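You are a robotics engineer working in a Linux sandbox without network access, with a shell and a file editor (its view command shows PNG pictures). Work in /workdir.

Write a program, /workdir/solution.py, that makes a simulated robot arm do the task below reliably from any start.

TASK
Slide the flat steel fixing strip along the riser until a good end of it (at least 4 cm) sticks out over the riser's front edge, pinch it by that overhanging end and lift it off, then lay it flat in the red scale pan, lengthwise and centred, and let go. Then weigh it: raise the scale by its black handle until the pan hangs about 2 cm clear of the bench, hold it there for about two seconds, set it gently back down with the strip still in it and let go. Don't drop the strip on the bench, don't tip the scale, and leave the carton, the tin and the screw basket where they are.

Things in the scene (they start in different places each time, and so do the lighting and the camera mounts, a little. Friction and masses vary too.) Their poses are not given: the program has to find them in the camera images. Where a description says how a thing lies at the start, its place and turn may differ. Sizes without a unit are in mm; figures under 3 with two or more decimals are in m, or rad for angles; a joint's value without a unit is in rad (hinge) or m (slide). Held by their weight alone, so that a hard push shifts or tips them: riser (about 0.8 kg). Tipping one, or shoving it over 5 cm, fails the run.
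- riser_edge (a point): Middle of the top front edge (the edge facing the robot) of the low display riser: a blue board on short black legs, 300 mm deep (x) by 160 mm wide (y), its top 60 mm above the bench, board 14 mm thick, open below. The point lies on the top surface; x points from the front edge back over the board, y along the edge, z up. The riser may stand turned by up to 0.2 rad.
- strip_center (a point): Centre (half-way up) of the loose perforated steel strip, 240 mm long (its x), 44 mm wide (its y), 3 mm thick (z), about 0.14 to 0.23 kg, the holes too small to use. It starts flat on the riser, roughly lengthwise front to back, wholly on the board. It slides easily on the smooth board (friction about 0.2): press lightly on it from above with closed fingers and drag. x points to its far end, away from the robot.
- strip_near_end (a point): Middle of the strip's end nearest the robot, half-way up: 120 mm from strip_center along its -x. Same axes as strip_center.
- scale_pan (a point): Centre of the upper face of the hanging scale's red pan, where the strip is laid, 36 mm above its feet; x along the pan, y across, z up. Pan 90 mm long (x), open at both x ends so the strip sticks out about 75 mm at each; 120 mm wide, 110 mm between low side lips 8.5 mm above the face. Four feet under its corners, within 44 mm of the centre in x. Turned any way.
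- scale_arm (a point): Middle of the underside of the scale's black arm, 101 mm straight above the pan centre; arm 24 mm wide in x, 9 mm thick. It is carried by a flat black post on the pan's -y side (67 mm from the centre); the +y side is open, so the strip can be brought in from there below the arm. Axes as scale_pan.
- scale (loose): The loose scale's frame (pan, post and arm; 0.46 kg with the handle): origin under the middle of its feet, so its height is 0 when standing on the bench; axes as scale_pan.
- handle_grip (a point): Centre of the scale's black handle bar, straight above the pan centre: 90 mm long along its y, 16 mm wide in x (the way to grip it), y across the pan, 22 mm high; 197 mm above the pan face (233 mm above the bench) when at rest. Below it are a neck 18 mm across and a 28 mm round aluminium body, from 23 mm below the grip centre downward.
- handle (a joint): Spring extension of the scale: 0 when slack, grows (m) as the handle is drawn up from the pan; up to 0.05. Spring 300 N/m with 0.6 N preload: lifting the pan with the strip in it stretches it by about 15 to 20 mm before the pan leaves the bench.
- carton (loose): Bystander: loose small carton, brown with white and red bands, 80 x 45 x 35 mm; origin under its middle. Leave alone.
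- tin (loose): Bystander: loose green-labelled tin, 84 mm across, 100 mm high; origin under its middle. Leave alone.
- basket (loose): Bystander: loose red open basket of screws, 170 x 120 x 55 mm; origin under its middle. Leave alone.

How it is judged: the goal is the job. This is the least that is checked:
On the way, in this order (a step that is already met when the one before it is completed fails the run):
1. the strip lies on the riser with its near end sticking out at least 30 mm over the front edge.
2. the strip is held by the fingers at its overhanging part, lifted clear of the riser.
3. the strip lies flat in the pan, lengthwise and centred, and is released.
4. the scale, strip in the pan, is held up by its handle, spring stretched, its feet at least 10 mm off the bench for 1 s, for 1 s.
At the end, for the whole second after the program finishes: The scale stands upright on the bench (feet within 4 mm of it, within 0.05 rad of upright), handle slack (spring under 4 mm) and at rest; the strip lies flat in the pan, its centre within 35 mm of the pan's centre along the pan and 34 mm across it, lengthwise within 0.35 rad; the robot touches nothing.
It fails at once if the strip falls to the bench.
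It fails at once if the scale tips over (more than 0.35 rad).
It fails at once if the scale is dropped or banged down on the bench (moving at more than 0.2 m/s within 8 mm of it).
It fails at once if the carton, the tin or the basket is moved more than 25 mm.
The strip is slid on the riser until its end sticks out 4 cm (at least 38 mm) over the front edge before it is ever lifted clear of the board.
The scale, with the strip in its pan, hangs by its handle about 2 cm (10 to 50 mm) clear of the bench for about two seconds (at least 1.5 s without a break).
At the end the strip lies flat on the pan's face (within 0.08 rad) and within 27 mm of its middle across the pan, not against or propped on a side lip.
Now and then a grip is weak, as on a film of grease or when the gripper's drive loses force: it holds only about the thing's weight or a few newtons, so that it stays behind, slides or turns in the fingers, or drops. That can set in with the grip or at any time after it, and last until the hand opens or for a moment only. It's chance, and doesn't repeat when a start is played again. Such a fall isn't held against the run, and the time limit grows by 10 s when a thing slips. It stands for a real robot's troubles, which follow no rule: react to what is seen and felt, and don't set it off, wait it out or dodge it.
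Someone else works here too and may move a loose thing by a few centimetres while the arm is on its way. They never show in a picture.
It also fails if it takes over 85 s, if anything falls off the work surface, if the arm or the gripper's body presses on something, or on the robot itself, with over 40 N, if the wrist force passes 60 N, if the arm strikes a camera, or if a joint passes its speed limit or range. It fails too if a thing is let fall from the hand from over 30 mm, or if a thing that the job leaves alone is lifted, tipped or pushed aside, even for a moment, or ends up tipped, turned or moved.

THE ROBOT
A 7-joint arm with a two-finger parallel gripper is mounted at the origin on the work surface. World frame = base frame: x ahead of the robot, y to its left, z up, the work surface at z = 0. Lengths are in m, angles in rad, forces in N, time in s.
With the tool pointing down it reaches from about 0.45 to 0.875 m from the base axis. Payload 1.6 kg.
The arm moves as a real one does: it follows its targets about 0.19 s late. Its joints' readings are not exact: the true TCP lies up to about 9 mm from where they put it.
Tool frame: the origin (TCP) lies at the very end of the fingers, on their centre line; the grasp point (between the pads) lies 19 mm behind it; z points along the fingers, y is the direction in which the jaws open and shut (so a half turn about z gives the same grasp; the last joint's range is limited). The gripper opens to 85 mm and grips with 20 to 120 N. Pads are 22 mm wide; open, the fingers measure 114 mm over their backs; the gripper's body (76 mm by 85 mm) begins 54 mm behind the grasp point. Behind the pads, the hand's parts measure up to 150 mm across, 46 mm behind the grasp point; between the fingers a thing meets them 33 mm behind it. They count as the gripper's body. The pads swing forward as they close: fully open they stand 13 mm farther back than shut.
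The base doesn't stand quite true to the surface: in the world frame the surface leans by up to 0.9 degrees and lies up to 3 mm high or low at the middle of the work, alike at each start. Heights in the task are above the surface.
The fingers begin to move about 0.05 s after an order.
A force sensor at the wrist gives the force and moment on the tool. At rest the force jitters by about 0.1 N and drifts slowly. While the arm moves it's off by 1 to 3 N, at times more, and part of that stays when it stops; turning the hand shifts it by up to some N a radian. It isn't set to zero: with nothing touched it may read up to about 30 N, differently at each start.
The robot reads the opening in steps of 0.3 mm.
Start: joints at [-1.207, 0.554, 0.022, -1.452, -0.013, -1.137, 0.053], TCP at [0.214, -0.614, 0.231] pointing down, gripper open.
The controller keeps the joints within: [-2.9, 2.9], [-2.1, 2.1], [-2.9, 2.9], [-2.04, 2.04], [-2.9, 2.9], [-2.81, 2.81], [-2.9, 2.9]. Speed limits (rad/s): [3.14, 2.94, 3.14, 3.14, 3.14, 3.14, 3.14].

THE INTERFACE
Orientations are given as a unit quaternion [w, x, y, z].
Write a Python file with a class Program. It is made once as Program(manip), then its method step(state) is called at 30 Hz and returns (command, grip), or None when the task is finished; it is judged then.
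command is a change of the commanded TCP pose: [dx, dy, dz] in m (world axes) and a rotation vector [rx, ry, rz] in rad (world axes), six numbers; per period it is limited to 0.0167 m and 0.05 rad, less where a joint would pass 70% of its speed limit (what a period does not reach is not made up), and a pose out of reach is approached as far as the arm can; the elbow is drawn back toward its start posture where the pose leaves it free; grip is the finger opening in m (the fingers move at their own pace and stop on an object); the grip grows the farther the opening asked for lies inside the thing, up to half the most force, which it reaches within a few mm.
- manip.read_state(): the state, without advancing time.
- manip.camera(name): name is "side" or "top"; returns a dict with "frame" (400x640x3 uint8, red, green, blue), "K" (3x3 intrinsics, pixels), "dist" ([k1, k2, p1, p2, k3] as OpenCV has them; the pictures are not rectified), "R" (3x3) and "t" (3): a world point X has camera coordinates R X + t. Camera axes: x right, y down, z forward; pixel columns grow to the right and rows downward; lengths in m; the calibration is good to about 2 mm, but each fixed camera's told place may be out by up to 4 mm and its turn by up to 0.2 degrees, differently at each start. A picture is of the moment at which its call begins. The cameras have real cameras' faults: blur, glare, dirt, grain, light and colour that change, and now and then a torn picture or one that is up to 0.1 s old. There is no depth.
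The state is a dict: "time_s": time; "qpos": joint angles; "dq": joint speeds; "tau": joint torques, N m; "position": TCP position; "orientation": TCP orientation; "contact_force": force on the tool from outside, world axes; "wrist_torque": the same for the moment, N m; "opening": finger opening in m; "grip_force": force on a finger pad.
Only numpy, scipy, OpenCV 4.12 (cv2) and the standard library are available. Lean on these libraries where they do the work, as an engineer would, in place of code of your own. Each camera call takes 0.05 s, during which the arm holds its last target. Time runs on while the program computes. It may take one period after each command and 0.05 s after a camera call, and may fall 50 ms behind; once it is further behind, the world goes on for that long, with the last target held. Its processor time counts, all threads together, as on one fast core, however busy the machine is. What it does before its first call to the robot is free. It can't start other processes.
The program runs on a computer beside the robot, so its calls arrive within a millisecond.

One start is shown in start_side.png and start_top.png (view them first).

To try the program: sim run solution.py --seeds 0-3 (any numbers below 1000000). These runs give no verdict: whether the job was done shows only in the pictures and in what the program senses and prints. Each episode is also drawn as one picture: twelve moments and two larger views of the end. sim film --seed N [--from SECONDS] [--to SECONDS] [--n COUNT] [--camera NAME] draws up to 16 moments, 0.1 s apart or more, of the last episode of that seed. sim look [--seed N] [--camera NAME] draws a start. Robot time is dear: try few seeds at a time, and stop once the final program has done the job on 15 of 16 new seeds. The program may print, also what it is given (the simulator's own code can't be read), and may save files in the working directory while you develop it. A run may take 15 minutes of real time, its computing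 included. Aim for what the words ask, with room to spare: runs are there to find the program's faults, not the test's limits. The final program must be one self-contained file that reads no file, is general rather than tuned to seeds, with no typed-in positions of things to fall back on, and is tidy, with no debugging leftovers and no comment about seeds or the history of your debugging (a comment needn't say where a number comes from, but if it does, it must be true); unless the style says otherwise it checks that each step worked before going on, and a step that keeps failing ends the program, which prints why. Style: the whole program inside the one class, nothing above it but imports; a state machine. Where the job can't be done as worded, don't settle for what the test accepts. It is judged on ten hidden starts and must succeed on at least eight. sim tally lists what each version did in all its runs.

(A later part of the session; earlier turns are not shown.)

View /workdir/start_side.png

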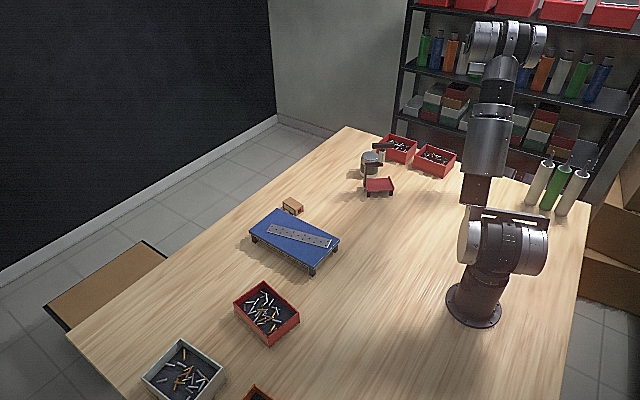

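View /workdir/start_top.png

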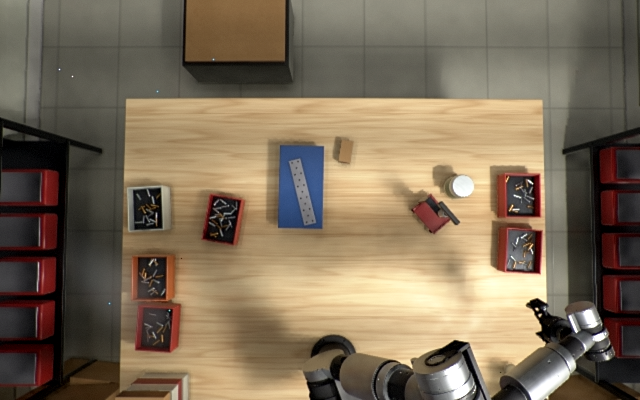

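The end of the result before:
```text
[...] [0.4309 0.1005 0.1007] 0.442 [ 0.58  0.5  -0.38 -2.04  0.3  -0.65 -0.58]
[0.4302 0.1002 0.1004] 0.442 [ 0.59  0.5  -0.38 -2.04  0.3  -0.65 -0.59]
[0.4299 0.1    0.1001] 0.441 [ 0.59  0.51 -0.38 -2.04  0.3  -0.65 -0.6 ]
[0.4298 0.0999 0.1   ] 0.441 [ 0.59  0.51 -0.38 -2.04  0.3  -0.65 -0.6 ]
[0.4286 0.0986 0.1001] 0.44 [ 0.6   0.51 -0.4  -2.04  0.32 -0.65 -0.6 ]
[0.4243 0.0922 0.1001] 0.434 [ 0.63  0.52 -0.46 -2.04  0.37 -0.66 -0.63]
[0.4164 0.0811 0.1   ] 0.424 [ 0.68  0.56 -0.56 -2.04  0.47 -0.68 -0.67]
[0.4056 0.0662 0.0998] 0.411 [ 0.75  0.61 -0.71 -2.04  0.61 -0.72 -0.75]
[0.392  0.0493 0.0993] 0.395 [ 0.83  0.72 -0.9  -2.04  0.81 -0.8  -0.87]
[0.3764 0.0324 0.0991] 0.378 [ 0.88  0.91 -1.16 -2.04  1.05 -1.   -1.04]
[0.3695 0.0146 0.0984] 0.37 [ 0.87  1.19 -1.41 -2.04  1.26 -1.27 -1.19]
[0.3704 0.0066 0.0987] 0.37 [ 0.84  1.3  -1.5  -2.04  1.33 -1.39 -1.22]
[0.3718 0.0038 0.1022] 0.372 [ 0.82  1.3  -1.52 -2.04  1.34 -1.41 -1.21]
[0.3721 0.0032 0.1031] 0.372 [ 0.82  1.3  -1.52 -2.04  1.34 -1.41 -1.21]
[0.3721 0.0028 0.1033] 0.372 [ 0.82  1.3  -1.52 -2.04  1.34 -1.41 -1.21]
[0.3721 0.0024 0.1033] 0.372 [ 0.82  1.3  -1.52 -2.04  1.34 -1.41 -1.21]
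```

```bash
cd /workdir; cat > solution.py <<'E'
import collections
import itertools

import cv2
import numpy as np
from scipy.optimize import least_squares
from scipy.spatial.transform import Rotation


class Program:
    """Slides a steel strip off a riser, lays it in a hanging scale and weighs it.

    A state machine: each state is a generator that runs one control period per
    yield and returns the name of the next state. Poses are (x, y, z, roll, pitch,
    yaw) as the top camera sees them, with the bench at z = 0; a hand pose with no
    roll or pitch points straight down with its jaws along y. The strip is pinched
    from above across its width, so the hand stays upright throughout.
    """

    RATE = 30
    TRIES = {"survey": 3, "assess": 14, "make_room": 3, "slide": 4, "pinch": 5, "carry": 5,
             "set_down": 5, "lay": 4, "weigh": 4}

    # Heights of the strip's mid-plane, and of the hand on its way.
    ON_BENCH, IN_PAN, ON_RISER, CARRIED = 0.0015, 0.0375, 0.0615, 0.095
    LOW_TRAVEL, HIGH_TRAVEL, HANDLE_HEIGHT = 0.11, 0.29, 0.233
    OVERHANG = 0.068        # how far the strip is slid out over the edge
    PINCH_ARM = 0.093       # from the strip's centre to the fingers
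    PINCH_DEPTH = 0.010     # of the fingertips below the strip
    PRESS = 6.0             # newtons on the strip while sliding it
    STRETCH, HANG = 0.018, 0.021    # of the loaded spring; of the feet above the bench
    WIDE = 0.085
    INNER_REACH, OUTER_REACH, WRIST_RANGE = 0.415, 0.86, 2.3

    # Materials, and their colours as (log brightness, log red/green, log blue/green).
    WOOD, RED, BLACK, BLUE, STEEL, GREEN, BROWN, ROBOT = range(8)
    COLOURS = np.array([[0.0, 0.16, -0.25], [-0.2, 0.75, 0.0], [-0.35, 0.0, 0.0], [-0.15, -0.35, 0.45],
                        [-0.02, 0.0, 0.0], [-0.2, -0.22, -0.15], [-0.1, 0.27, -0.28]])
    # Shapes for the cameras: boxes as (centre, half sizes, material).
    MODELS = {
        "riser": [((0, 0, 0.053), (0.15, 0.08, 0.007), BLUE)],
        "strip": [((0, 0, 0), (0.12, 0.022, 0.0015), STEEL)],
        "carton": [((0, 0, 0.0175), (0.04, 0.0225, 0.0175), BROWN)],
        "tin": [((0, 0, 0.045), (0.039, 0.016, 0.025), GREEN), ((0, 0, 0.085), (0.039, 0.016, 0.015), STEEL),
                ((0, 0, 0.045), (0.03, 0.03, 0.025), GREEN), ((0, 0, 0.085), (0.03, 0.03, 0.015), STEEL),
                ((0, 0, 0.045), (0.016, 0.039, 0.025), GREEN), ((0, 0, 0.085), (0.016, 0.039, 0.015), STEEL)],
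        "scale": [((0, 0, 0.033), (0.045, 0.06, 0.003), RED),
                  ((0, 0.0575, 0.04), (0.045, 0.0025, 0.0045), RED),
                  ((0, -0.0575, 0.04), (0.045, 0.0025, 0.0045), RED),
                  ((0.037, 0.05, 0.015), (0.007, 0.007, 0.015), BLACK),
                  ((0.037, -0.05, 0.015), (0.007, 0.007, 0.015), BLACK),
                  ((-0.037, 0.05, 0.015), (0.007, 0.007, 0.015), BLACK),
                  ((-0.037, -0.05, 0.015), (0.007, 0.007, 0.015), BLACK),
                  ((0, -0.067, 0.088), (0.012, 0.005, 0.058), BLACK),
                  ((0, -0.03, 0.1415), (0.012, 0.042, 0.0045), BLACK),
                  ((0, 0, 0.18), (0.012, 0.012, 0.03), STEEL),
                  ((0, 0, 0.233), (0.008, 0.045, 0.011), BLACK)]}
    # Shapes for planning: discs as (x, y, radius), with the thing that carries them.
    DISCS = {
        "tin": ("tin", [(0, 0, 0.043)]),
        "carton": ("carton", [(0.02, 0, 0.029), (-0.02, 0, 0.029)]),
        "riser": ("riser", list(itertools.product((-0.11, -0.037, 0.037, 0.11), (-0.04, 0.04), (0.05,)))),
        "pan": ("scale", list(itertools.product((-0.02, 0.02), (-0.035, 0, 0.035), (0.032,)))),
        "post": ("scale", [(0, -0.067, 0.014)]),
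        "handle": ("scale", [(0, y, 0.014) for y in (-0.067, -0.035, 0, 0.035)])}
    STRIP_HALF, BODY_HALF, FINGERS_HALF = (0.12, 0.022), (0.04, 0.065), (0.012, 0.045)
    # The arm: each joint's axis and sense, and the step to the next joint.
    JOINTS = [("z", 1, (0, 0.0827, 0.281)), ("y", 1, (0, 0, 0)), ("z", 1, (0, -0.0644, 0.5116)),
              ("y", -1, (0, 0, 0)), ("z", 1, (0, -0.0459, 0.4172)), ("y", -1, (0, 0, 0)), ("z", 1, (0, 0, 0.3085))]

    def __init__(self, manip):
        cv2.setNumThreads(1)
        self.manip = manip
        self.state = None
        self.wrenches = collections.deque(maxlen=20)
        self.sent = None            # the pose commanded so far, in the arm's own readings
        self.target = None
        self.offset = np.zeros(6)   # the arm's readings less the cameras'
        self.grip = self.WIDE
        self.views = []
        self.side_shifts = {}       # world y -> pixels by which the side camera differs from the top one
        self.poses = {}
        self.steel = None           # the strip's colour in the top camera
        self.held = None            # the strip's centre in the hand's frame
        self.strip_moment = 0.0
        self.lifted = self.weighed = False
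        self.random = np.random.default_rng(0)
        self.machine = self._run()

    def step(self, state):
        self.state = state
        self.wrenches.append(np.r_[state["contact_force"], state["wrist_torque"]])
        if self.sent is None:
            self.target = np.zeros(6)
            self._resync()
        if next(self.machine, "finished") == "finished":
            return None
        change = self.target + self.offset - self.sent
        change /= max(1.0, np.linalg.norm(change[:3]) / 0.016, np.linalg.norm(change[3:]) / 0.048)
        turn = self._turn(self.sent + change) @ self._turn(self.sent).T
        self.sent = self.sent + change
        return np.r_[change[:3], Rotation.from_matrix(turn).as_rotvec()], self.grip

    def _run(self):
        name, visits = "survey", collections.Counter()
        while name in self.TRIES:
            visits[name] += 1
            if visits[name] > self.TRIES[name]:
                self._say(f"stopping: the step '{name}' keeps failing")
                return
            name = yield from getattr(self, "_state_" + name)()
        self._say(name)

    def _say(self, text):
        print(f"{self.state['time_s']:5.1f} s  {text}")

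    # ------------------------------------------------------------------ states

    def _state_survey(self):
        """Find everything while the arm is out of the way."""
        self._look()
        finders = (self._find_riser, self._find_scale, self._find_strip_on_riser, self._find_tin)
        for finder in finders:
            if not finder():
                self._say(f"survey: {finder.__name__[6:].replace('_', ' ')} not found")
                yield from self._wait(0.5)
                return "survey"
        self._find_carton()
        yield
        return self._choose_step()

    def _state_assess(self):
        """Look at where things are now, from farther off if need be, and choose what to do."""
        self._look()
        if not (self._track_scene() and self._track("strip")):
            yield from self._stand_aside()
            self._look()
            if not ((self._track_scene() or self._find_scale()) and (self._find_strip() or self._track("strip"))):
                self._say("assess: the strip or the scale cannot be seen")
                return "assess"
        yield
        return self._choose_step()

    def _choose_step(self):
        strip = self.poses["strip"]
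        if self._in_pan():
            return "done: the strip is weighed and lies in the pan" if self.weighed else "weigh"
        in_scale = np.linalg.norm(strip[:2] - self.poses["scale"][:2]) < 0.15
        if not in_scale and self._room(self.poses["scale"]) < 0.015:
            return "make_room"
        if not self.lifted and strip[2] == self.ON_RISER and self._overhang() < 0.052:
            return "slide"
        return "pinch"

    def _state_make_room(self):
        """Move the empty scale a little, since the strip could not be laid in it where it stands."""
        spot = self._free_spot()
        if spot is None:
            return "stopping: there is no room to lay the strip in the scale"
        self._say(f"make_room: moving the scale to {spot[[0, 1, 5]].round(3)}")
        if (yield from self._grasp_handle()):
            rest, start = self._wrench(), self.target.copy()
            lift = self._shifted(start, z=self.STRETCH + self.HANG - 0.006)
            yield from self._move([lift], 0.04)
            yield from self._wait(0.3)
            if rest[2] - self._wrench()[2] > 2.5:
                change = spot - self.poses["scale"]
                yield from self._move([lift + change], 0.07, lambda: self.state["opening"] < 0.01)
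                self.poses["scale"] += self.target - lift
            yield from self._lower_scale(start[2])
        yield from self._leave_handle()
        return "assess"

    def _state_slide(self):
        """Press on the strip's middle with closed fingers and drag it out over the front edge."""
        self.grip = 0.0
        for _ in range(3):
            strip = self.poses["strip"]
            yield from self._travel(self._hand_over(strip, 0.0, self.ON_RISER + 0.03))
            self._look()
            if not (self._track("riser") and self._track("strip")):
                return "assess"
            if np.linalg.norm(self.poses["strip"][:2] - strip[:2]) < 0.008:
                break
        strip, goal = self.poses["strip"], self._slide_goal()
        yield from self._move([self._hand_over(strip, 0.0, self.ON_RISER + 0.017)], 0.08)
        yield from self._wait(0.2)
        rest = self._wrench()
        if not (yield from self._touch_down(self.ON_RISER - 0.02, 2.0)):
            self._say("slide: no contact with the strip")
            yield from self._rise(self.LOW_TRAVEL)
            return "assess"
        self._calibrate([0, 0, self.target[2] - self.ON_RISER - 0.0015])
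        height = self.target[2] - 0.0007
        yield from self._wait(0.2)
        for pose in self._trajectory([self.target + goal - strip], 0.06, pause=0.3):
            pressure = self._wrench(3)[2] - rest[2]
            height += np.clip(1.2e-5 * (pressure - self.PRESS), -1e-4, 2e-4)
            self.target = np.r_[pose[:2], height, pose[3:]]
            yield
        self.poses["strip"] = goal
        yield from self._move([self._shifted(self.target, z=0.012)], 0.05, settle=False)
        self.grip = self.WIDE
        yield from self._move([self._shifted(self.target, z=0.015),
                               self._hand_over(goal, -self.PINCH_ARM, self.LOW_TRAVEL - 0.01)], 0.15)
        return "assess"

    def _state_pinch(self):
        """Pinch the strip across its width near one end, lift it and feel that it came along."""
        self.grip = self.WIDE
        for _ in range(3):
            grasp = self._choose_pinch()
            if grasp is None:
                return "stopping: the strip lies where the fingers cannot get at it"
            above = self._shifted(grasp, z=0.04)
            if np.linalg.norm(above[:2] - self.target[:2]) < 0.02 and self.target[2] < above[2] + 0.02:
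                break
            yield from self._travel(above)
            self._look()
            if not self._track("strip"):
                return "assess"
        strip = self.poses["strip"]
        if not self.lifted and strip[2] == self.ON_RISER:
            self._say(f"pinch: the strip overhangs by {1000 * self._overhang():.0f} mm")
        swing = self._pad_setback(self.WIDE) - self._pad_setback(0.044)
        yield from self._move([self._shifted(grasp, z=0.018)], 0.08)
        yield from self._wait(0.15)
        rest = self._wrench()
        depth = self.PINCH_DEPTH + self._pad_setback(0.044)
        flat_on_support = strip[2] != self.IN_PAN and (strip[2] != self.ON_RISER or self._overhang() < 0.04)
        if (yield from self._touch_down(grasp[2] - depth - flat_on_support * swing, 3.0,
                                        0.015 if flat_on_support else 0.04)):
            # The open fingers stand on something: leave room for the pads to swing down as they close.
            yield from self._move([self._shifted(self.target, z=swing)], 0.04)
            if strip[2] == self.ON_BENCH:
                self._calibrate([0, 0, self.target[2] + self._pad_setback(0.044)])
        yield from self._set_grip(0.04, 0.08)
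        yield from self._set_grip(0.025, 0.1, pause=0.25)
        self.held = self._local(self.target, strip[:3]) * (1, 0, 1)
        if abs(self.state["opening"] - 0.044) > 0.006:
            self._say(f"pinch: missed, the fingers closed to {1000 * self.state['opening']:.0f} mm")
            yield from self._let_go()
            return "assess"
        start = self.target.copy()
        yield from self._move([np.r_[start[:2], self.CARRIED - self.held[2], 0, 0, start[5]]], 0.06)
        yield from self._wait(0.2)
        self.strip_moment = self._droop_moment(self._wrench() - rest)
        self._say(f"pinch: the strip's weight puts {self.strip_moment:.2f} N m on the wrist")
        if self.strip_moment < 0.07 or self.state["opening"] < 0.035:
            return "set_down"
        self.lifted = True
        return "carry"

    def _state_carry(self):
        """Bring the strip in under the scale's arm, looking again before and after the last stretch."""
        for _ in range(6):
            self._look()
            self._track_scene()
            droop = self._track_held_strip()
            if self.state["opening"] < 0.035 or droop is None or abs(droop) > 0.07:
                self._say("carry: the strip has slipped in the fingers")
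                return "set_down"
            path, clearance = self._plan_carry()
            if clearance < 0.004:
                self._say("carry: there is no clear way into the pan")
                return "set_down"
            arrived = np.linalg.norm(path[-1, :2] - self.target[:2]) < 0.012 and abs(path[-1, 5] - self.target[5]) < 0.1
            gaps = self._gap(path, self.held, self.STRIP_HALF, "handle")
            far = gaps[0] > 0.1
            if far:
                path = path[:np.argmax(gaps < 0.06)]
            yield from self._wait(0.3)
            if (yield from self._move(path, 0.2 if far else 0.12, self._strip_slipping)) and arrived:
                return "lay"
        return "set_down"

    def _state_set_down(self):
        """After a slip: lower the held end onto whatever lies below and let go, to pinch it afresh."""
        self._say("set_down: letting go to take a new grip")
        if self.state["opening"] > 0.035:
            strip = self._shifted(self.target, *self.held)
            support = self._support_height(strip)
            rest = self._wrench()
            lowest = max(support - self.held[2], 0.004)
            yield from self._move([np.r_[self.target[:2], lowest, self.target[3:]]], 0.04,
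                                  lambda: self._wrench(2)[2] - rest[2] > 7 or self.state["opening"] < 0.035)
            self.poses["strip"] = np.r_[strip[:2], support, 0, 0, strip[5]]
        yield from self._let_go()
        self.poses["strip"] = self.poses["strip"] * (1, 1, 1, 0, 0, 1)
        yield from self._stand_aside()
        self._look()
        self._track_scene()
        return self._choose_step() if self._find_strip() else "assess"

    def _state_lay(self):
        """Lower the strip until the pan takes its weight, and let go."""
        resting = self.IN_PAN - self.held[2]
        if not (yield from self._move([np.r_[self.target[:2], resting + 0.014, self.target[3:]]], 0.06,
                                      self._strip_slipping)):
            return "set_down"
        yield from self._wait(0.2)
        if not (yield from self._touch_down(resting - 0.018, 1.5, 0.01)):
            self._say("lay: the pan is not under the strip")
            yield from self._rise(self.CARRIED - self.held[2])
            return "carry"
        self._say(f"lay: contact {1000 * (self.target[2] - resting):+.0f} mm from where it was expected")
        if abs(self.target[2] - resting) < 0.012:
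            self._calibrate([0, 0, self.target[2] - resting])
        self.poses["strip"] = np.r_[self._shifted(self.target, *self.held)[:2], self.IN_PAN, self.target[3:]]
        yield from self._wait(0.25)
        yield from self._let_go()
        yield from self._rise(self.HIGH_TRAVEL)
        return "assess"

    def _state_weigh(self):
        """Hang the scale clear of the bench for two seconds and set it down again."""
        if (yield from self._grasp_handle()):
            rest, start = self._wrench(), self.target.copy()

            def load(count=6):
                return rest[2] - self._wrench(count)[2]
            yield from self._move([self._shifted(start, z=self.STRETCH + self.HANG)], 0.04)
            yield from self._wait(0.2)
            began, weight = self.state["time_s"], load()
            while self.state["time_s"] < began + 1.2 and load() > max(3.5, weight - 1.5):
                yield
            height = self._hanging_height() if load() > max(3.5, weight - 1.5) else 0.0
            yield from self._wait(0.2)
            self.weighed = height > 0.012 and load() > max(3.5, weight - 1.5)
            self._say(f"weigh: {load():.1f} N, feet {1000 * height:.0f} mm up"
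                      + ("" if self.weighed else ": the handle has slipped"))
            yield from self._lower_scale(start[2])
        yield from self._leave_handle()
        return "assess"

    # ------------------------------------------------------------------ handling

    def _grasp_handle(self):
        """Grip the handle bar from above, centring on it by touch so as not to tip the scale."""
        self.grip = 0.065
        for _ in range(3):
            scale = self.poses["scale"]
            across = scale + (0, 0, 0, 0, 0, np.pi / 2)
            yield from self._travel(self._hand_over(across, 0.0, self.HANDLE_HEIGHT + 0.035))
            self._look()
            self._track("scale")
            if np.linalg.norm(self.poses["scale"][:2] - scale[:2]) < 0.008:
                break
        yield from self._wait(0.2)
        rest = self._wrench()
        grasp = np.r_[self.poses["scale"][:2], self.HANDLE_HEIGHT - 0.009, self.target[3:]]
        if not (yield from self._move([grasp], 0.05, lambda: self._wrench(3)[2] - rest[2] > 4)):
            self._say("handle: a finger has landed on it")
            return False
        yield from self._set_grip(0.05, 0.1, pause=0.15)
        rest = self._wrench()
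        while self.grip > 0.019:
            self.grip -= 0.025 / self.RATE
            yield
            push = ((self._wrench(2) - rest)[3:] @ self._turn(self.target))[0]
            if abs(push) > 0.07:
                opening = self.state["opening"]
                self.grip = opening + 0.002
                miss = np.sign(push) * (opening - 0.015) / 2
                yield from self._move([self._shifted(self.target, y=miss)], 0.04)
                self._calibrate(self._turn(self.target)[:, 1] * miss)
                break
        yield from self._set_grip(0.012, 0.03)
        yield from self._set_grip(0.0, 0.1, pause=0.35)
        if abs(self.state["opening"] - 0.016) > 0.005:
            self._say(f"handle: missed, the fingers closed to {1000 * self.state['opening']:.0f} mm")
            return False
        return True

    def _lower_scale(self, height):
        """Let the scale down until its spring is slack; height is where the handle was gripped."""
        if self.state["opening"] < 0.01:
            return
        rest = self._wrench()
        if (yield from self._move([np.r_[self.target[:2], height + 0.003, self.target[3:]]], 0.03,
                                  lambda: self._wrench(2)[2] - rest[2] > 9)):
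            yield from self._wait(0.1)
            yield from self._touch_down(height - 0.004, 2.5, 0.008)
        else:
            self.target[2] = self._hand()[2]
        yield from self._wait(0.2)

    def _leave_handle(self):
        yield from self._set_grip(max(self.state["opening"], 0.02) + 0.006, 0.05)
        yield from self._set_grip(0.065, 0.12, pause=0.1)
        yield from self._rise(self.HIGH_TRAVEL)

    def _let_go(self):
        self.grip = max(self.grip, self.state["opening"] - 0.004)
        yield from self._set_grip(0.062, 0.05, pause=0.1)
        yield from self._rise(self.LOW_TRAVEL, 0.12)

    def _droop_moment(self, wrench):
        """The part of a wrench that would turn the held strip's free end down."""
        return (wrench[3:] @ self._turn(self.target))[1] * np.sign(self.held[0])

    def _strip_slipping(self):
        """Whether the strip's weight has just left the wrist, or the strip the fingers."""
        change = self._wrench(3) - np.mean(list(self.wrenches)[-12:-6], 0)
        return self.state["opening"] < 0.035 or abs(self._droop_moment(change)) > 0.6 * self.strip_moment

    @staticmethod
    def _pad_setback(opening):
        """How far the fingertips stand behind the TCP at an opening."""
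        return 0.013 * (opening / 0.085) ** 2.5

    # ------------------------------------------------------------------ motion

    def _hand(self):
        """The measured hand pose, its yaw counted on from the target's."""
        tool = Rotation.from_quat(self.state["orientation"], scalar_first=True)
        angles = (tool * Rotation.from_euler("x", np.pi)).as_euler("xyz")
        angles[2] = self.target[5] + self._wrap(angles[2] - self.target[5])
        return np.r_[self.state["position"], angles] - self.offset

    def _wrench(self, count=6):
        return np.mean(list(self.wrenches)[-count:], 0)

    def _resync(self):
        """Take the resting hand's pose as the commanded one."""
        self.target = self._hand()
        self.sent = self.target + self.offset

    def _calibrate(self, error):
        """Correct the arm's readings by an error found by touch or sight, without moving."""
        self.offset[:3] += error
        self.target = self.target - np.r_[error, 0, 0, 0]

    def _wait(self, seconds):
        for _ in range(round(seconds * self.RATE)):
            yield

    def _set_grip(self, opening, speed, pause=0.0):
        count = int(abs(opening - self.grip) / speed * self.RATE) + 1
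        for self.grip in np.linspace(self.grip, opening, count + 1)[1:]:
            yield
        yield from self._wait(pause)

    def _trajectory(self, waypoints, speed, pause=0.0):
        """One pose per period from the target through the waypoints, with rounded corners."""
        path = np.vstack([self.target, *waypoints])
        steps = np.diff(path, axis=0)
        fold = np.maximum(0.49 - np.hypot(path[:, 0], path[:, 1]), 0)   # close in, the elbow must swing
        durations = np.max([np.linalg.norm(steps[:, :3], axis=1) / speed, abs(np.diff(fold)) / 0.08,
                            np.linalg.norm(steps[:, 3:], axis=1) / min(1.3, 6 * speed)], 0)
        knots = np.r_[0, np.cumsum(durations + 1e-6)] * self.RATE
        window = np.hanning(9 if speed < 0.1 else 15)
        ticks = np.arange(1 - len(window), knots[-1] + len(window) + pause * self.RATE)
        return np.column_stack([np.convolve(np.interp(ticks, knots, column), window / window.sum(), "valid")
                                for column in path.T])[2:-1]

    def _move(self, waypoints, speed, guard=lambda: False, settle=True):
        """Follow waypoints; returns False if the guard stopped the move."""
        for self.target in self._trajectory(waypoints, speed):
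            yield
            if guard():
                return False
        goal = self.target = np.array(waypoints[-1], float)
        for _ in range(2 * settle):
            for _ in range(18):
                error = abs(self._hand() - goal)
                if error[:3].max() < 0.0015 and error[3:].max() < 0.01:
                    return True
                yield
                if guard():
                    return False
            # The controller has dropped part of the way: make it up.
            self._resync()
            self.target = goal
        return True

    def _touch_down(self, floor, force, speed=0.012):
        """Descend until something pushes back, and rest there; returns False on reaching the floor."""
        rest = self._wrench()
        while self._hand()[2] > floor + 0.001:
            self.target = self._shifted(self.target)
            self.target[2] = max(self.target[2] - speed / self.RATE, floor - 0.0005)
            yield
            if self._wrench(2)[2] - rest[2] > force:
                self.target[2] = self._hand()[2]
                return True
            if self.target[2] < floor and np.abs(self.state["dq"]).max() < 0.005:
                break
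        return False

    def _rise(self, height, speed=0.25):
        if self.target[2] < height:
            yield from self._move([np.r_[self.target[:2], height, self.target[3:]]], speed)

    def _travel(self, goal):
        """Take the empty hand to a pose on an arc about the base, over whatever is in the way."""
        ends = np.array([self.target, goal])
        if np.linalg.norm(goal[:2] - self.target[:2]) < 0.03:
            return (yield from self._move([goal], 0.15))
        arc = np.linspace(*ends, 16)
        radius = np.linspace(*np.hypot(ends[:, 0], ends[:, 1]), 16)
        bearing = np.linspace(*np.arctan2(ends[:, 1], ends[:, 0]), 16)
        arc[:, :2] = np.c_[radius * np.cos(bearing), radius * np.sin(bearing)]
        tight = self._gap(arc, (0, 0), (0.05, 0.08), "handle", "tin") < 0.07
        needed = np.where(tight, self.HIGH_TRAVEL, self.LOW_TRAVEL)
        distance = np.linalg.norm(arc[:, None, :2] - arc[:, :2], axis=2)
        arc[:, 2] = np.maximum(arc[:, 2], (needed - 1.2 * distance).max(1))
        return (yield from self._move([*arc, goal], 0.4))

    def _stand_aside(self):
        """Swing the arm to where it hides neither the strip nor the scale from the top camera."""
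        bearings = [np.arctan2(self.poses[name][1], self.poses[name][0]) for name in ("strip", "scale")]
        options = [min(bearings) - 0.5, max(bearings) + 0.5]
        if abs(bearings[0] - bearings[1]) > 0.7:
            options.append(np.mean(bearings))
        now = np.arctan2(self.target[1], self.target[0])
        bearing = min(options, key=lambda b: abs(b - now) + 9 * (abs(b - now) < 0.05))
        yield from self._travel(np.array([0.5 * np.cos(bearing), 0.5 * np.sin(bearing), self.HIGH_TRAVEL,
                                          0, 0, self.target[5] + bearing - now]))

    # ------------------------------------------------------------------ geometry and planning

    @staticmethod
    def _wrap(angle, period=2 * np.pi):
        return (angle + period / 2) % period - period / 2

    @staticmethod
    def _turn(pose):
        return Rotation.from_euler("xyz", pose[..., 3:]).as_matrix()

    def _place(self, pose, points):
        """World coordinates of a thing's points, for one pose or many."""
        return points @ np.swapaxes(self._turn(pose), -1, -2) + pose[..., None, :3]

    def _local(self, pose, point):
        return (point - pose[:3]) @ self._turn(pose)

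    def _shifted(self, pose, x=0.0, y=0.0, z=0.0):
        """A pose moved along its own axes."""
        return np.r_[pose[:3] + self._turn(pose) @ (x, y, z), pose[3:]]

    def _hand_over(self, thing, along, height):
        """The upright hand over a point on a thing's x axis, turned with it and the wrist near mid-range."""
        x, y = self._shifted(thing, along)[:2]
        bearing = np.arctan2(y, x)
        return np.array([x, y, height, 0, 0, bearing + self._wrap(thing[5] - bearing, np.pi)])

    def _overhang(self):
        """How far the middle of the strip's near end lies beyond the riser's front edge."""
        ends = self._place(self.poses["strip"], np.array([(-0.12, 0, 0), (0.12, 0, 0)]))
        return -0.15 - self._local(self.poses["riser"], ends)[:, 0].min()

    def _in_pan(self):
        strip, scale = self.poses["strip"], self.poses["scale"]
        x, y, _ = self._local(scale, strip[:3])
        turn = self._wrap(strip[5] - scale[5], np.pi)
        if strip[2] == self.IN_PAN:
            self._say(f"the strip lies {1000 * x:+.0f} mm along, {1000 * y:+.0f} mm across, {turn:+.2f} rad in the pan")
        return strip[2] == self.IN_PAN and abs(x) < 0.027 and abs(y) < 0.02 and abs(turn) < 0.2

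    def _support_height(self, strip):
        """The height at which a strip would come to rest."""
        if (abs(self._local(self.poses["riser"], strip[:3])[:2]) < (0.15, 0.08)).all():
            return self.ON_RISER
        if (abs(self._local(self.poses["scale"], strip[:3])[:2]) < (0.045, 0.06)).all():
            return self.IN_PAN
        return self.ON_BENCH

    def _slide_goal(self):
        """The strip square to the front edge and overhanging it, where the arm reaches it well."""
        riser = self.poses["riser"]
        centre = self._shifted(riser, self.OVERHANG * -1 - 0.03, 0, self.ON_RISER)
        end = self._shifted(centre, -self.PINCH_ARM)
        outward = np.sign(self._turn(riser)[:2, 1] @ end[:2])
        return self._shifted(centre, y=outward * np.clip(0.48 - np.hypot(*end[:2]), 0, 0.025))

    def _gap(self, poses, centre, half, *names, scale=None):
        """Least distance in plan from a rectangle carried by each pose to the named obstacles."""
        things = self.poses if scale is None else {**self.poses, "scale": scale}
        discs = np.vstack([np.c_[self._place(things[thing], np.array(shape) * (1, 1, 0))[:, :2], np.array(shape)[:, 2]]
                           for thing, shape in map(self.DISCS.get, names) if thing in things] + [(9, 9, 0)])
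        dx, dy = discs[:, 0] - poses[..., 0, None], discs[:, 1] - poses[..., 1, None]
        cos, sin = np.cos(poses[..., 5, None]), np.sin(poses[..., 5, None])
        x, y = abs(cos * dx + sin * dy - centre[0]) - half[0], abs(cos * dy - sin * dx - centre[1]) - half[1]
        outside = np.hypot(np.maximum(x, 0), np.maximum(y, 0))
        return (outside + np.minimum(np.maximum(x, y), 0) - discs[:, 2]).min(-1)

    def _reach_margin(self, hands):
        """How far hand poses lie inside the arm's reach and the wrist's range, as a distance."""
        radius = np.hypot(hands[..., 0], hands[..., 1])
        twist = abs(hands[..., 5] - np.arctan2(hands[..., 1], hands[..., 0]))
        return np.min([radius - self.INNER_REACH, self.OUTER_REACH - radius, 0.2 * (self.WRIST_RANGE - twist)], 0)

    def _carry_margin(self, hands, held, scale=None):
        return np.min([self._gap(hands, held, self.STRIP_HALF, "post", "tin", scale=scale),
                       self._gap(hands, (0, 0), self.BODY_HALF, "handle", "tin", scale=scale),
                       self._reach_margin(hands)], 0)

    def _lay_poses(self, scale, held, slides=(0.0,)):
        """Hand poses that put the held strip over the pan, and the room each leaves."""
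        hands = np.array([self._shifted(np.r_[scale[:2], self.CARRIED, 0, 0, self._wrap(scale[5]) + turn * np.pi],
                                        *(np.array([slide, 0, 0]) - held))
                          for slide in slides for turn in (-2, -1, 0, 1, 2)])
        return hands, np.minimum(self._carry_margin(hands, held, scale),
                                 self._gap(hands, (0, 0), self.FINGERS_HALF, "carton"))

    def _room(self, scale):
        return self._lay_poses(scale, np.array([self.PINCH_ARM, 0, 0]))[1].max()

    def _free_spot(self):
        """The nearest pose to which the scale can be carried that leaves room for laying the strip."""
        scale, shifts = self.poses["scale"], np.arange(-0.12, 0.121, 0.02)
        changes = [np.array([x, y, 0, 0, 0, turn]) for x in shifts for y in shifts for turn in (-0.6, 0, 0.6)]
        changes.sort(key=lambda change: np.hypot(*change[:2]) + 0.06 * abs(change[5]))
        for room in (0.03, 0.02):
            for change in changes:
                way = np.linspace(scale, scale + change, 8)
                gaps = self._gap(way, (0, -0.006), (0.047, 0.068), "tin", "carton", "riser")
                if gaps.min() >= min(gaps[0], 0.025) and self._room(way[-1]) > room:
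                    return way[-1]
        return None

    def _choose_pinch(self):
        """The hand pose, square to the strip, at the end that is best to reach; None if neither is."""
        strip = self.poses["strip"]
        overhanging = strip[2] == self.ON_RISER and self._overhang() > 0.04
        options = []
        for along in (-self.PINCH_ARM, self.PINCH_ARM):
            hand = self._hand_over(strip, along, self._shifted(strip, along)[2])
            hand[4] = strip[4] * np.cos(hand[5] - strip[5])
            if overhanging and self._local(self.poses["riser"], hand[:3])[0] > -0.12:
                continue
            low = ["carton", "pan"] + ["riser"] * int(hand[2] < 0.05)
            margin = min(self._gap(hand, (0, 0), (0.012, 0.058), *low), self._reach_margin(hand) + 0.02,
                         self._gap(hand, (0, 0), (0.04, 0.075), "handle", "tin"))
            room = self._lay_poses(self.poses["scale"], self._local(hand, strip[:3]))[1].max()
            options.append((min(margin, 0.03) + min(room, 0.02) - 0.01 * np.hypot(*hand[:2]), margin, hand))
        return max((option for option in options if option[1] > 0), key=lambda option: option[0],
                   default=(None,))[-1]

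    def _plan_carry(self):
        """A level path into the pan through two via points, improved by sampling; and its clearance."""
        slides = (0.0, -0.008, 0.008, -0.016, 0.016)
        goals, rooms = self._lay_poses(self.poses["scale"], self.held, slides)
        rooms = np.minimum(rooms, 0.015).reshape(len(slides), -1) - 0.2 * np.abs(slides)[:, None]
        goals = goals.reshape(len(slides), -1, 6)
        best = (np.inf, None, -1.0)
        for column in np.flatnonzero(rooms.max(0) > rooms.max() - 0.004):
            goal = goals[rooms[:, column].argmax(), column]
            corners = np.linspace(self.target, goal, 4)
            spread = np.outer((0, 1, 1, 0), (0.1, 0.1, 0, 0, 0, 0.7))
            for shrink in (1.0, 0.6, 0.35, 0.2, 0.1):
                tries = corners + shrink * spread * self.random.normal(size=(200, 4, 6))
                tries[0] = corners
                paths = np.concatenate([np.linspace(tries[:, k], tries[:, k + 1], 13, axis=1)[:, 1:]
                                        for k in range(3)], 1)
                margins = self._carry_margin(paths, self.held)
                legs = np.linalg.norm(np.diff(tries, axis=1) * (1, 1, 0, 0, 0, 0.15), axis=2)
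                shortfall = np.maximum(0.05 - margins, 0) ** 2
                costs = legs.sum(1) + 1500 * (shortfall.mean(1) * legs.sum(1) + 0.3 * shortfall.max(1))
                pick = costs.argmin()
                corners = tries[pick]
            if costs[pick] < best[0]:
                start = self._carry_margin(self.target, self.held)
                best = (costs[pick], paths[pick], margins[pick].min() + max(0.008 - start, 0))
        return best[1:]

    # ------------------------------------------------------------------ finding things

    def _find_riser(self):
        colours, points = self._plan_view(self.views[0], 0.06)
        centre = self._peaks(cv2.blur(colours[..., 2] - colours[..., 1], (40, 75)), points, 1)[0]
        _, pose = self._search(self.views[:1], "riser", centre, 0.03, 0.3)
        return self._register("riser", pose)

    def _find_scale(self):
        colours, points = self._plan_view(self.views[0], 0.036)
        red = colours[..., 1] + 0.6 * colours[..., 2]
        found = (-1.0, None)
        for centre in self._peaks(self._blobs(np.clip(red - np.median(red), 0, 0.5), 9), points, 4):
            found = max(found, self._search(self.views[:1], "scale", centre, 0.024, np.pi, (0.008, 0.2)),
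                        key=lambda fit: fit[0])
            if found[0] > 0.55:
                break
        both_ways = [self._search(self.views, "scale", found[1] + (0, 0, 0, 0, 0, turn), 0.012, 0.16)
                     for turn in (0, np.pi)]
        return self._register("scale", max(both_ways, key=lambda fit: fit[0])[1])

    def _register(self, name, pose):
        """Fit a thing in each camera alone, and note by how much the side camera differs there."""
        top, side = self.views[0], {**self.views[1], "shifts": {}}
        score, pose = self._refine([top], name, pose)
        if score < 0.45:
            return False
        self.poses[name] = pose
        score, seen = self._refine([side], name, self._search([side], name, pose, 0.021, 0, (0.003, 1))[1],
                                   free=(0, 1))
        if score > 0.45:
            self.side_shifts[pose[1]] = np.subtract(*self._project(side, np.array([seen[:3], pose[:3]])))
        return True

    def _find_strip_on_riser(self):
        guess = self.poses["riser"] + (0, 0, self.ON_RISER, 0, 0, 0)
        score, pose = self._refine(self.views, "strip", self._search(self.views, "strip", guess, 0.06, 0.65,
                                                                     (0.006, 0.05))[1])
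        if score < 0.5:
            return False
        self.poses["strip"] = pose
        line = self._place(pose, np.linspace((-0.1, 0.004, 0), (0.1, 0.004, 0), 30))
        self.steel = np.median(self._sample(self.views[0], self._project(self.views[0], line)[None])[0], 0)
        return True

    def _find_tin(self):
        colours, points = self._plan_view(self.views[1], 0.06)
        green = cv2.GaussianBlur(-colours[..., 1] - colours[..., 2], (0, 0), 5)
        fits = [self._search(self.views, "tin", centre, 0.09, 0) for centre in self._peaks(green, points, 3)]
        score, pose = self._refine(self.views, "tin", max(fits, key=lambda fit: fit[0])[1], free=(0, 1))
        if score > 0.22:
            self.poses["tin"] = pose
        return score > 0.22

    def _find_carton(self):
        """The carton is faint against the wood; it only matters where the fingers come down low."""
        colours, points = self._plan_view(self.views[0], 0.035)
        brown = colours[..., 1] - np.median(colours[..., 1])
        other = (cv2.dilate(abs(brown), np.ones((11, 11))) > 0.28) | (
            np.linalg.norm(points[..., :2] - self.poses["scale"][:2], axis=2) < 0.085)
        response = self._blobs(np.where(other, 0, np.maximum(brown, 0)).astype(np.float32), 6)
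        fits = [self._search(self.views, "carton", centre, 0.018, np.pi / 2, (0.006, 0.26))
                for centre in self._peaks(response, points, 3)]
        score, pose = self._refine(self.views, "carton", max(fits, key=lambda fit: fit[0])[1])
        if score > 0.4:
            self.poses["carton"] = pose

    def _find_strip(self):
        """Find the strip wherever it has come down, flat or leaning, as a bar of its own colour."""
        top = self.views[0]
        colours, points = self._plan_view(top, 0.03)
        unlike = np.minimum(np.linalg.norm(colours[..., 1:] - self.steel[1:], axis=2), 0.2)
        bar = np.zeros((71, 71), np.float32)
        bar[3:68, 27:44] = 1
        bar[5:66, 30:41] = -(65 * 17 - 61 * 11) / (61 * 11)
        yaws = np.arange(0, np.pi, 0.07)
        responses = np.array([cv2.filter2D(unlike, -1, cv2.warpAffine(
            bar, cv2.getRotationMatrix2D((35, 35), np.degrees(yaw), 1), bar.shape)) for yaw in yaws])
        points = np.dstack([points, yaws[responses.argmax(0)]])
        nearby = np.linalg.norm(points[..., :2] - self.poses["strip"][:2], axis=2) < 0.3
        best = (0.35, None)
        for x, y, yaw in self._peaks(responses.max(0) * nearby, points, 2, (0, 1, 3), reach=0.3):
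            sight = np.array([x, y, 0.03]) - top["eye"]
            guesses = [np.r_[top["eye"] + sight * (z - top["eye"][2]) / sight[2], 0, pitch, yaw]
                       for pitch in (-0.36, -0.27, -0.18, -0.09, 0, 0.09, 0.18, 0.27, 0.36)
                       for z in ((self.ON_BENCH, self.IN_PAN, self.ON_RISER) if pitch == 0
                                 else (0.002 + 0.12 * abs(np.sin(pitch)),))]
            for _, pose in sorted((self._search(self.views, "strip", guess, 0.018, 0.035, (0.006, 0.035))
                                   for guess in guesses), key=lambda fit: -fit[0])[:2]:
                score, pose = self._refine(self.views, "strip", pose, (0, 1, 2, 4, 5) if pose[4] else (0, 1, 5))
                best = max(best, (score - 0.04 * bool(pose[4]), pose), key=lambda fit: fit[0])
            if best[0] > 0.55:
                break
        if best[1] is not None:
            self.poses["strip"] = best[1]
            self._say(f"the strip is found at {best[1].round(3)}")
        return best[1] is not None

    def _track(self, name):
        """Follow a thing that may have been moved a little; returns whether it was seen."""
        old, turns = self.poses[name], name != "tin"
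        score, pose = self._refine(self.views, name, old, (0, 1, 5) if turns else (0, 1))
        if score < 0.65 or name == "strip":
            moved = self._search(self.views, name, old, 0.06, 0.4 * turns, (0.006, 0.06 if name == "strip" else 0.1))
            moved = self._refine(self.views, name, moved[1], (0, 1, 5) if turns else (0, 1))
            if moved[0] > score + 0.03:
                score, pose = moved
        seen = score > (0.4 if turns else 0.3)
        if seen:
            self.poses[name] = pose
        return seen

    def _track_scene(self):
        """Follow everything but the strip; returns whether the scale was seen."""
        seen = self._track("scale")
        self._track("riser")
        self._track("tin")
        return seen

    def _track_held_strip(self):
        """See how the strip sits in the fingers; returns its droop, or None if it is not there."""
        sense = np.sign(self.held[0])
        guesses = [self._shifted(self.target + (0, 0, 0, 0, sense * droop, 0), *self.held)
                   for droop in (0, 0.1, 0.2, 0.3, 0.4)]
        fits = [self._search(self.views, "strip", guess, 0.018, 0, (0.003, 1)) for guess in guesses]
        _, pose = max(fits, key=lambda fit: fit[0] - 0.05 * bool(fit[1][4]))
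        score, pose = self._refine(self.views, "strip", pose, (0, 1, 4))
        if score < 0.3:
            return None
        self.poses["strip"] = pose
        if abs(pose[4]) < 0.07:
            x, y, _ = self._local(self.target, pose[:3])
            self.held[0] = x
            self._calibrate(-y * self._turn(self.target)[:, 1])
        return sense * pose[4]

    def _hanging_height(self):
        """How far the lifted scale's feet are above the bench, by the cameras."""
        self._look()
        stood = dict(self.poses)
        fits = []
        for height in np.arange(0, 0.037, 0.004):
            lift = np.array([0, 0, height, 0, 0, 0])
            self.poses["strip"] = stood["strip"] + lift
            fits.append(self._search(self.views[1:], "scale", stood["scale"] + lift, 0, 0))
        _, pose = self._refine(self.views[1:], "scale", max(fits, key=lambda fit: fit[0])[1], (2,))
        self.poses = stood
        return pose[2]

    # ------------------------------------------------------------------ pictures

    def _look(self):
        """Take the median of three pictures per camera, as maps of colour features."""
        mix = np.array([[0.13, 0.13, 0.13], [1, -1, 0], [0, -1, 1]])
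        robot = self._robot_boxes()
        self.views = []
        for name in ("top", "side"):
            shots = [self.manip.camera(name) for _ in range(3)]
            a, b, c = (shot["frame"] for shot in shots)
            K, R, t, dist = (np.array(shots[0][key], float) for key in ("K", "R", "t", "dist"))
            frame = cv2.undistort(np.maximum(np.minimum(a, b), np.minimum(np.maximum(a, b), c)), K, dist)
            features = cv2.transform(cv2.log(frame.astype(np.float32) + 20), mix)
            self.views.append({"features": cv2.GaussianBlur(features, (0, 0), 0.5), "P": K @ np.c_[R, t],
                               "eye": -R.T @ t, "robot": robot, "shifts": self.side_shifts if name == "side" else {}})

    def _robot_boxes(self):
        """The arm and hand as (model, pose) pairs, to tell what they hide."""
        spread = self.state["opening"] / 2
        links = {2: [((0, 0, -0.25), (0.075, 0.085, 0.26)), ((0, 0.05, 0), (0.08, 0.12, 0.08))],
                 4: [((0, 0.046, -0.21), (0.048, 0.048, 0.2)), ((0, 0.045, 0), (0.04, 0.08, 0.04))],
                 6: [((0, 0, -0.19), (0.04, 0.043, 0.12)), ((0, 0, -0.07), (0.018, spread + 0.04, 0.025)),
                     ((0, spread + 0.008, -0.025), (0.014, 0.012, 0.027)),
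                     ((0, -spread - 0.008, -0.025), (0.014, 0.012, 0.027))]}
        turn, position, boxes = Rotation.identity(), -self.offset[:3], []
        for index, (axis, sense, step) in enumerate(self.JOINTS):
            turn = turn * Rotation.from_euler(axis, sense * self.state["qpos"][index])
            position = position + turn.apply(step)
            if index in links:
                boxes.append(([(*box, self.ROBOT) for box in links[index]], position, turn.as_matrix()))
        return boxes

    @staticmethod
    def _side_shift(view, y):
        sites = sorted(view["shifts"])
        if not sites:
            return np.zeros(2)
        return np.array([np.interp(y, sites, [view["shifts"][site][k] for site in sites]) for k in (0, 1)])

    def _project(self, view, points):
        image = points @ view["P"][:, :3].T + view["P"][:, 3]
        return image[..., :2] / image[..., 2:] + self._side_shift(view, points[..., 1].mean() if points.size else 0)

    @staticmethod
    def _sample(view, pixels):
        return cv2.remap(view["features"], pixels.astype(np.float32), None, cv2.INTER_LINEAR,
                         borderMode=cv2.BORDER_REPLICATE)

    def _plan_view(self, view, height):
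        """Colour features on a level plane over the work area, and the world point of each cell."""
        x, y = np.meshgrid(np.arange(0.2, 1.05, 0.004), np.arange(-0.75, 0.65, 0.004), indexing="ij")
        points = np.dstack([x, y, np.full_like(x, height)])
        return self._sample(view, self._project(view, points)), points

    @staticmethod
    def _blobs(image, size):
        return cv2.GaussianBlur(image, (0, 0), size) - cv2.GaussianBlur(image, (0, 0), 2.2 * size)

    @staticmethod
    def _peaks(response, points, count, keep=None, reach=0.44):
        """The strongest well-separated maxima of a plan-view response within reach, as poses."""
        radius = np.hypot(points[..., 0], points[..., 1])
        rows, columns = np.nonzero((response == cv2.dilate(response, np.ones((21, 21))))
                                   & (radius > reach) & (radius < 0.95))
        order = np.argsort(-response[rows, columns])[:count]
        found = points[rows[order], columns[order]]
        return found[:, keep] if keep else np.c_[found[:, :2], np.zeros((len(found), 4))]

    def _cast(self, view, rays, scene):
        """Depth and material of the first box that each camera ray meets."""
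        depths, materials = [np.full((len(rays), 1), 9.0)], [self.WOOD]
        for model, position, turn in scene:
            centre, half, material = (np.array(column) for column in zip(*model))
            centre = centre - (view["eye"] - position) @ turn
            inverse = 1 / (rays @ turn + 1e-12).T[..., None]
            middle, width = centre.T[:, None] * inverse, half.T[:, None] * abs(inverse)
            near, far = (middle - width).max(0), (middle + width).min(0)
            depths.append(np.where(near < far, near, np.inf))
            materials.extend(material)
        depths = np.hstack(depths)
        return depths.min(1), np.array(materials)[depths.argmin(1)]

    def _outline(self, view, name, pose, spacing):
        """A thing's visible edge points, their image normals and the colour step expected across each."""
        points, tangents = self._edge_points(name, spacing)
        world = self._place(pose, points)
        along = self._project(view, self._place(pose, points + 1e-3 * tangents)) - self._project(view, world)
        normals = along[:, ::-1] * (1, -1) / (np.linalg.norm(along, axis=1, keepdims=True) + 1e-9)
        image = world @ view["P"][:, :3].T + view["P"][:, 3]
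        probes = np.vstack([image / image[:, 2:] + np.pad(side * normals, ((0, 0), (0, 1))) for side in (0.05, -0.05)])
        scene = [(self.MODELS[thing], at[:3], self._turn(at)) for thing, at in {**self.poses, name: pose}.items()]
        depth, material = self._cast(view, probes @ np.linalg.inv(view["P"][:, :3]).T, scene + view["robot"])
        depth, material = depth.reshape(2, -1), material.reshape(2, -1)
        keep = (material[0] != material[1]) & (material != self.ROBOT).all(0) & (depth.min(0) > image[:, 2] - 0.003)
        steps = self.COLOURS[material[0, keep]] - self.COLOURS[material[1, keep]]
        return points[keep], normals[keep], steps / np.linalg.norm(steps, axis=1, keepdims=True)

    def _edge_points(self, name, spacing, cache={}):
        """Points along all edges of a model's boxes, and the edges' directions."""
        if (name, spacing) not in cache:
            points, tangents = [], []
            for (centre, half, _), axis in itertools.product(self.MODELS[name], range(3)):
                count = int(2 * half[axis] / spacing + 0.3)
                unit = np.array([((2 * k + 1) / count - 1, a, b) for k in range(count)
                                 for a in (-1, 1) for b in (-1, 1)]).reshape(-1, 3)
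                points.append(centre + np.roll(unit, axis, 1) * half)
                tangents.append(np.tile(np.eye(3)[axis], (len(unit), 1)))
            cache[name, spacing] = np.vstack(points), np.vstack(tangents)
        return cache[name, spacing]

    def _score(self, views, outlines, poses, reach):
        """How well the outlines match the pictures at each pose: 1 is perfect, 0 is chance."""
        total, count = np.zeros(len(poses)), 4
        for view, (points, normals, steps) in zip(views, outlines):
            if len(points):
                pixels = self._project(view, self._place(poses, points))
                seen = self._sample(view, pixels + reach * normals) - self._sample(view, pixels - reach * normals)
                agree = np.einsum("pnc,nc->pn", seen, steps.astype(np.float32))
                total += (agree / np.sqrt(np.einsum("pnc,pnc->pn", seen, seen) + 0.08 ** 2)).sum(1)
                count += len(points)
        return total / count

    def _search(self, views, name, guess, span, yaw_span, step=(0.006, 0.08)):
        """The best (score, pose) on a grid of shifts and turns about a guess."""
        def grid(half, pitch):
            return np.arange(-round(half / pitch), round(half / pitch) + 1) * pitch
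        shifts = np.array([(x, y, 0, 0, 0, 0) for x in grid(span, step[0]) for y in grid(span, step[0])])
        best = (-1.0, guess)
        for turn in grid(yaw_span, step[1]):
            pose = guess + (0, 0, 0, 0, 0, turn)
            scores = self._score(views, [self._outline(view, name, pose, 0.016) for view in views], pose + shifts, 1.6)
            if scores.max() > best[0]:
                best = (scores.max(), pose + shifts[scores.argmax()])
        return best

    def _refine(self, views, name, guess, free=(0, 1, 5)):
        """Fit the free parts of a pose to the nearest matching edges; returns (score, pose)."""
        pose, free = guess.copy(), list(free)
        slack = np.array([0.01, 0.01, 0.01, 0.1, 0.1, 0.1])[free]
        for reach in (3.0, 2.0, 1.5):
            outlines = [self._outline(view, name, pose, 0.008) for view in views]
            matches = [self._match_edges(view, outline, pose, reach)
                       for view, outline in zip(views, outlines) if len(outline[0])]

            def misfit(values):
                pose[free] = values
                gaps = [weights * ((self._project(view, self._place(pose, points)) - edges) * normals).sum(1)
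                        for view, points, normals, edges, weights in matches]
                return np.concatenate([*gaps, 0.3 * (values - guess[free]) / slack])
            pose[free] = least_squares(misfit, pose[free], loss="cauchy", f_scale=0.5, x_scale=slack, max_nfev=5).x
        return self._score(views, outlines, pose[None], 1.3)[0], pose

    def _match_edges(self, view, outline, pose, reach):
        """For each outline point, the best edge along its normal and how far to trust it."""
        points, normals, steps = outline
        offsets = np.arange(-reach, reach + 0.01, 0.25)
        line = self._project(view, self._place(pose, points)) + offsets[:, None, None] * normals
        seen = self._sample(view, line + 0.7 * normals) - self._sample(view, line - 0.7 * normals)
        agree = (seen * steps).sum(-1)
        peak, index = agree.argmax(0), np.arange(len(points))
        weights = agree[peak, index] / np.hypot(np.linalg.norm(seen[peak, index], axis=1), 0.06)
        weights *= (peak > 0) & (peak < len(offsets) - 1) & (weights > 0.3)
        return view, points, normals, line[peak, index], weights
E
cat > off.py <<'E'
import pickle,time,sys
from solution import *
np.set_printoptions(precision=3,suppress=True,linewidth=170)
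class M:
    def __init__(s,d): s.d=d; s.i=0
    def camera(s,n): s.i+=1; return s.d[n][s.i%len(s.d[n])]
def load(s):
    d=pickle.load(open(f'data/s{s}.pkl','rb')); P=Program(M(d)); P.step(d['st']); return P
if __name__=='__main__':
  for s in range(16):
    t=time.process_time(); P=load(s); t1=time.process_time()
    print(s,round(t1-t,2),{k:v[[0,1,5]] for k,v in P.poses.items()},'room',P._room(P.poses['scale']).round(3))
    g=P._slide_goal(); P.target=P._hand_over(g,-.093,.083); P.held=np.array([.093,0,.012])
    if P._room(P.poses['scale'])<.015: P.poses['scale']=P._free_spot(); print('  spot',P.poses['scale'],time.process_time()-t1)
    t=time.process_time();path,c=P._plan_carry(); print('   r',np.hypot(*P.target[:2]).round(3),path[[11,23,35]][:,[0,1,5]].ravel(),round(c,3),round(time.process_time()-t,2))
E
export OMP_NUM_THREADS=1 OPENBLAS_NUM_THREADS=1; python3 off.py
```

```text
0 0.53 {'riser': array([ 0.673,  0.213, -0.199]), 'scale': array([ 0.496, -0.111, -0.03 ]), 'strip': array([ 0.684,  0.21 , -0.068]), 'tin': array([ 0.593, -0.439,  0.   ]), 'carton': array([ 0.719, -0.024, -0.153])} room 0.002
  spot [ 0.496 -0.111  0.     0.     0.     0.57 ] 0.007836764999999968
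   r 0.546 [ 0.491  0.281 -0.076  0.409 -0.1   -0.194  0.417 -0.161  0.57 ] 0.005 0.02
1 0.51 {'riser': array([0.691, 0.181, 0.178]), 'scale': array([ 0.584, -0.258, -2.861]), 'strip': array([0.677, 0.165, 0.441]), 'tin': array([ 0.522, -0.421,  0.   ]), 'carton': array([ 0.69 , -0.036,  0.097])} room 0.031
   r 0.524 [ 0.486 -0.092  1.692  0.294 -0.351  0.291  0.495 -0.284  0.28 ] 0.028 0.02
2 0.5 {'riser': array([ 0.548,  0.262, -0.167]), 'scale': array([ 0.644, -0.172, -0.667]), 'strip': array([0.56 , 0.255, 0.027]), 'tin': array([ 0.622, -0.429,  0.   ]), 'carton': array([ 0.732, -0.019,  0.18 ])} room 0.031
   r 0.476 [ 0.436  0.162 -0.285  0.5    0.035 -0.412  0.571 -0.114 -0.667] 0.031 0.02
3 0.5 {'riser': array([0.653, 0.129, 0.034]), 'scale': array([ 0.638, -0.18 , -1.683]), 'strip': array([ 0.657,  0.102, -0.001]), 'tin': array([ 0.574, -0.426,  0.   ]), 'carton': array([ 0.71 , -0.042,  0.324])} room 0.031
   r 0.478 [ 0.508  0.092 -0.243  0.587  0.025 -0.776  0.647 -0.103 -1.683] 0.023 0.03
4 0.49 {'riser': array([ 0.61 ,  0.124, -0.172]), 'scale': array([ 0.637, -0.118,  0.666]), 'strip': array([ 0.604,  0.103, -0.37 ]), 'tin': array([ 0.622, -0.467,  0.   ]), 'carton': array([0.82 , 0.078, 0.181])} room 0.031
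   r 0.463 [ 0.46   0.102 -0.038  0.493 -0.097  0.473  0.564 -0.175  0.666] 0.031 0.02
5 0.49 {'riser': array([ 0.694,  0.096, -0.08 ]), 'scale': array([ 0.522, -0.232, -1.381]), 'strip': array([ 0.673,  0.101, -0.506]), 'tin': array([ 0.592, -0.454,  0.   ]), 'carton': array([ 0.33 ,  0.601, -0.485])} room 0.031
   r 0.516 [ 0.506  0.018 -0.539  0.507 -0.03  -0.791  0.504 -0.14  -1.381] 0.031 0.02
6 0.5 {'riser': array([ 0.612,  0.193, -0.046]), 'scale': array([ 0.57 , -0.185,  0.028]), 'strip': array([ 0.614,  0.179, -0.08 ]), 'tin': array([ 0.571, -0.463,  0.   ])} room 0.031
   r 0.473 [ 0.444  0.146 -0.052  0.46   0.048 -0.018  0.477 -0.188  0.028] 0.031 0.02
7 0.51 {'riser': array([ 0.632,  0.226, -0.106]), 'scale': array([ 0.481, -0.307,  0.828]), 'strip': array([ 0.645,  0.212, -0.151]), 'tin': array([ 0.593, -0.444,  0.   ]), 'carton': array([ 0.694, -0.006, -0.177])} room 0.031
   r 0.506 [ 0.457  0.146 -0.636  0.474  0.004 -1.386  0.543 -0.238 -2.313] 0.031 0.03
8 0.49 {'riser': array([0.645, 0.226, 0.115]), 'scale': array([ 0.48 , -0.316, -1.38 ]), 'strip': array([0.63 , 0.219, 0.4  ]), 'tin': array([ 0.527, -0.451,  0.   ]), 'carton': array([ 0.723, -0.011,  0.332])} room -0.022
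  spot [ 0.46  -0.316  0.     0.     0.    -1.98 ] 0.011309998000000654
   r 0.499 [ 0.475  0.086 -0.522  0.484 -0.011 -1.045  0.497 -0.231 -1.98 ] 0.031 0.02
9 0.47 {'riser': array([0.673, 0.162, 0.109]), 'scale': array([ 0.463, -0.335, -2.794]), 'strip': array([0.683, 0.181, 0.083]), 'tin': array([ 0.553, -0.458,  0.   ]), 'carton': array([ 0.68 , -0.033, -0.135])} room 0.031
   r 0.503 [ 0.459 -0.054  1.757  0.272 -0.379 -0.09   0.376 -0.367  0.347] -0.016 0.02
10 0.49 {'riser': array([ 0.59 ,  0.248, -0.143]), 'scale': array([ 0.515, -0.257, -2.558]), 'strip': array([ 0.592,  0.226, -0.068]), 'tin': array([ 0.53 , -0.442,  0.   ]), 'carton': array([ 0.683, -0.018,  0.163])} room 0.031
   r 0.486 [ 0.582 -0.041 -1.282  0.609 -0.088 -1.419  0.592 -0.206 -2.558] 0.015 0.03
11 0.64 {'riser': array([ 0.688,  0.1  , -0.188]), 'scale': array([ 0.558, -0.316,  2.385]), 'strip': array([0.671, 0.092, 0.087]), 'tin': array([ 0.583, -0.47 ,  0.   ]), 'carton': array([ 0.672, -0.05 ,  0.031])} room 0.029
   r 0.519 [ 0.492  0.022 -1.213  0.44  -0.112 -1.239  0.49  -0.253 -0.757] 0.028 0.02
12 0.48 {'riser': array([ 0.547,  0.308, -0.125]), 'scale': array([ 0.526, -0.147, -0.454]), 'strip': array([ 0.56 ,  0.314, -0.225]), 'tin': array([ 0.576, -0.419,  0.   ]), 'carton': array([ 0.664, -0.046,  0.139])} room 0.031
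   r 0.488 [ 0.402  0.242 -0.142  0.478  0.056 -0.35   0.443 -0.106 -0.454] 0.031 0.02
13 0.47 {'riser': array([ 0.658,  0.281, -0.101]), 'scale': array([ 0.619, -0.27 ,  1.502]), 'strip': array([0.648, 0.303, 0.121]), 'tin': array([ 0.571, -0.471,  0.   ]), 'carton': array([0.356, 0.608, 0.356])} room 0.031
   r 0.555 [ 0.513  0.08  -0.978  0.53   0.006 -1.254  0.625 -0.177 -1.64 ] 0.031 0.03
14 0.47 {'riser': array([0.524, 0.282, 0.145]), 'scale': array([ 0.683, -0.15 ,  2.565]), 'strip': array([0.518, 0.301, 0.2  ]), 'tin': array([ 0.58 , -0.415,  0.   ]), 'carton': array([ 0.697,  0.012, -0.229])} room 0.031
   r 0.434 [ 0.519  0.276 -0.305  0.494 -0.004 -0.948  0.605 -0.099 -0.577] 0.03 0.02
15 0.49 {'riser': array([ 0.572,  0.297, -0.185]), 'scale': array([ 0.61 , -0.264, -1.575]), 'strip': array([ 0.586,  0.281, -0.462]), 'tin': array([ 0.545, -0.484,  0.   ]), 'carton': array([ 0.694, -0.034, -0.016])} room 0.031
   r 0.508 [ 0.477  0.169 -0.558  0.565  0.011 -0.874  0.61  -0.171 -1.575] 0.031 0.03
```

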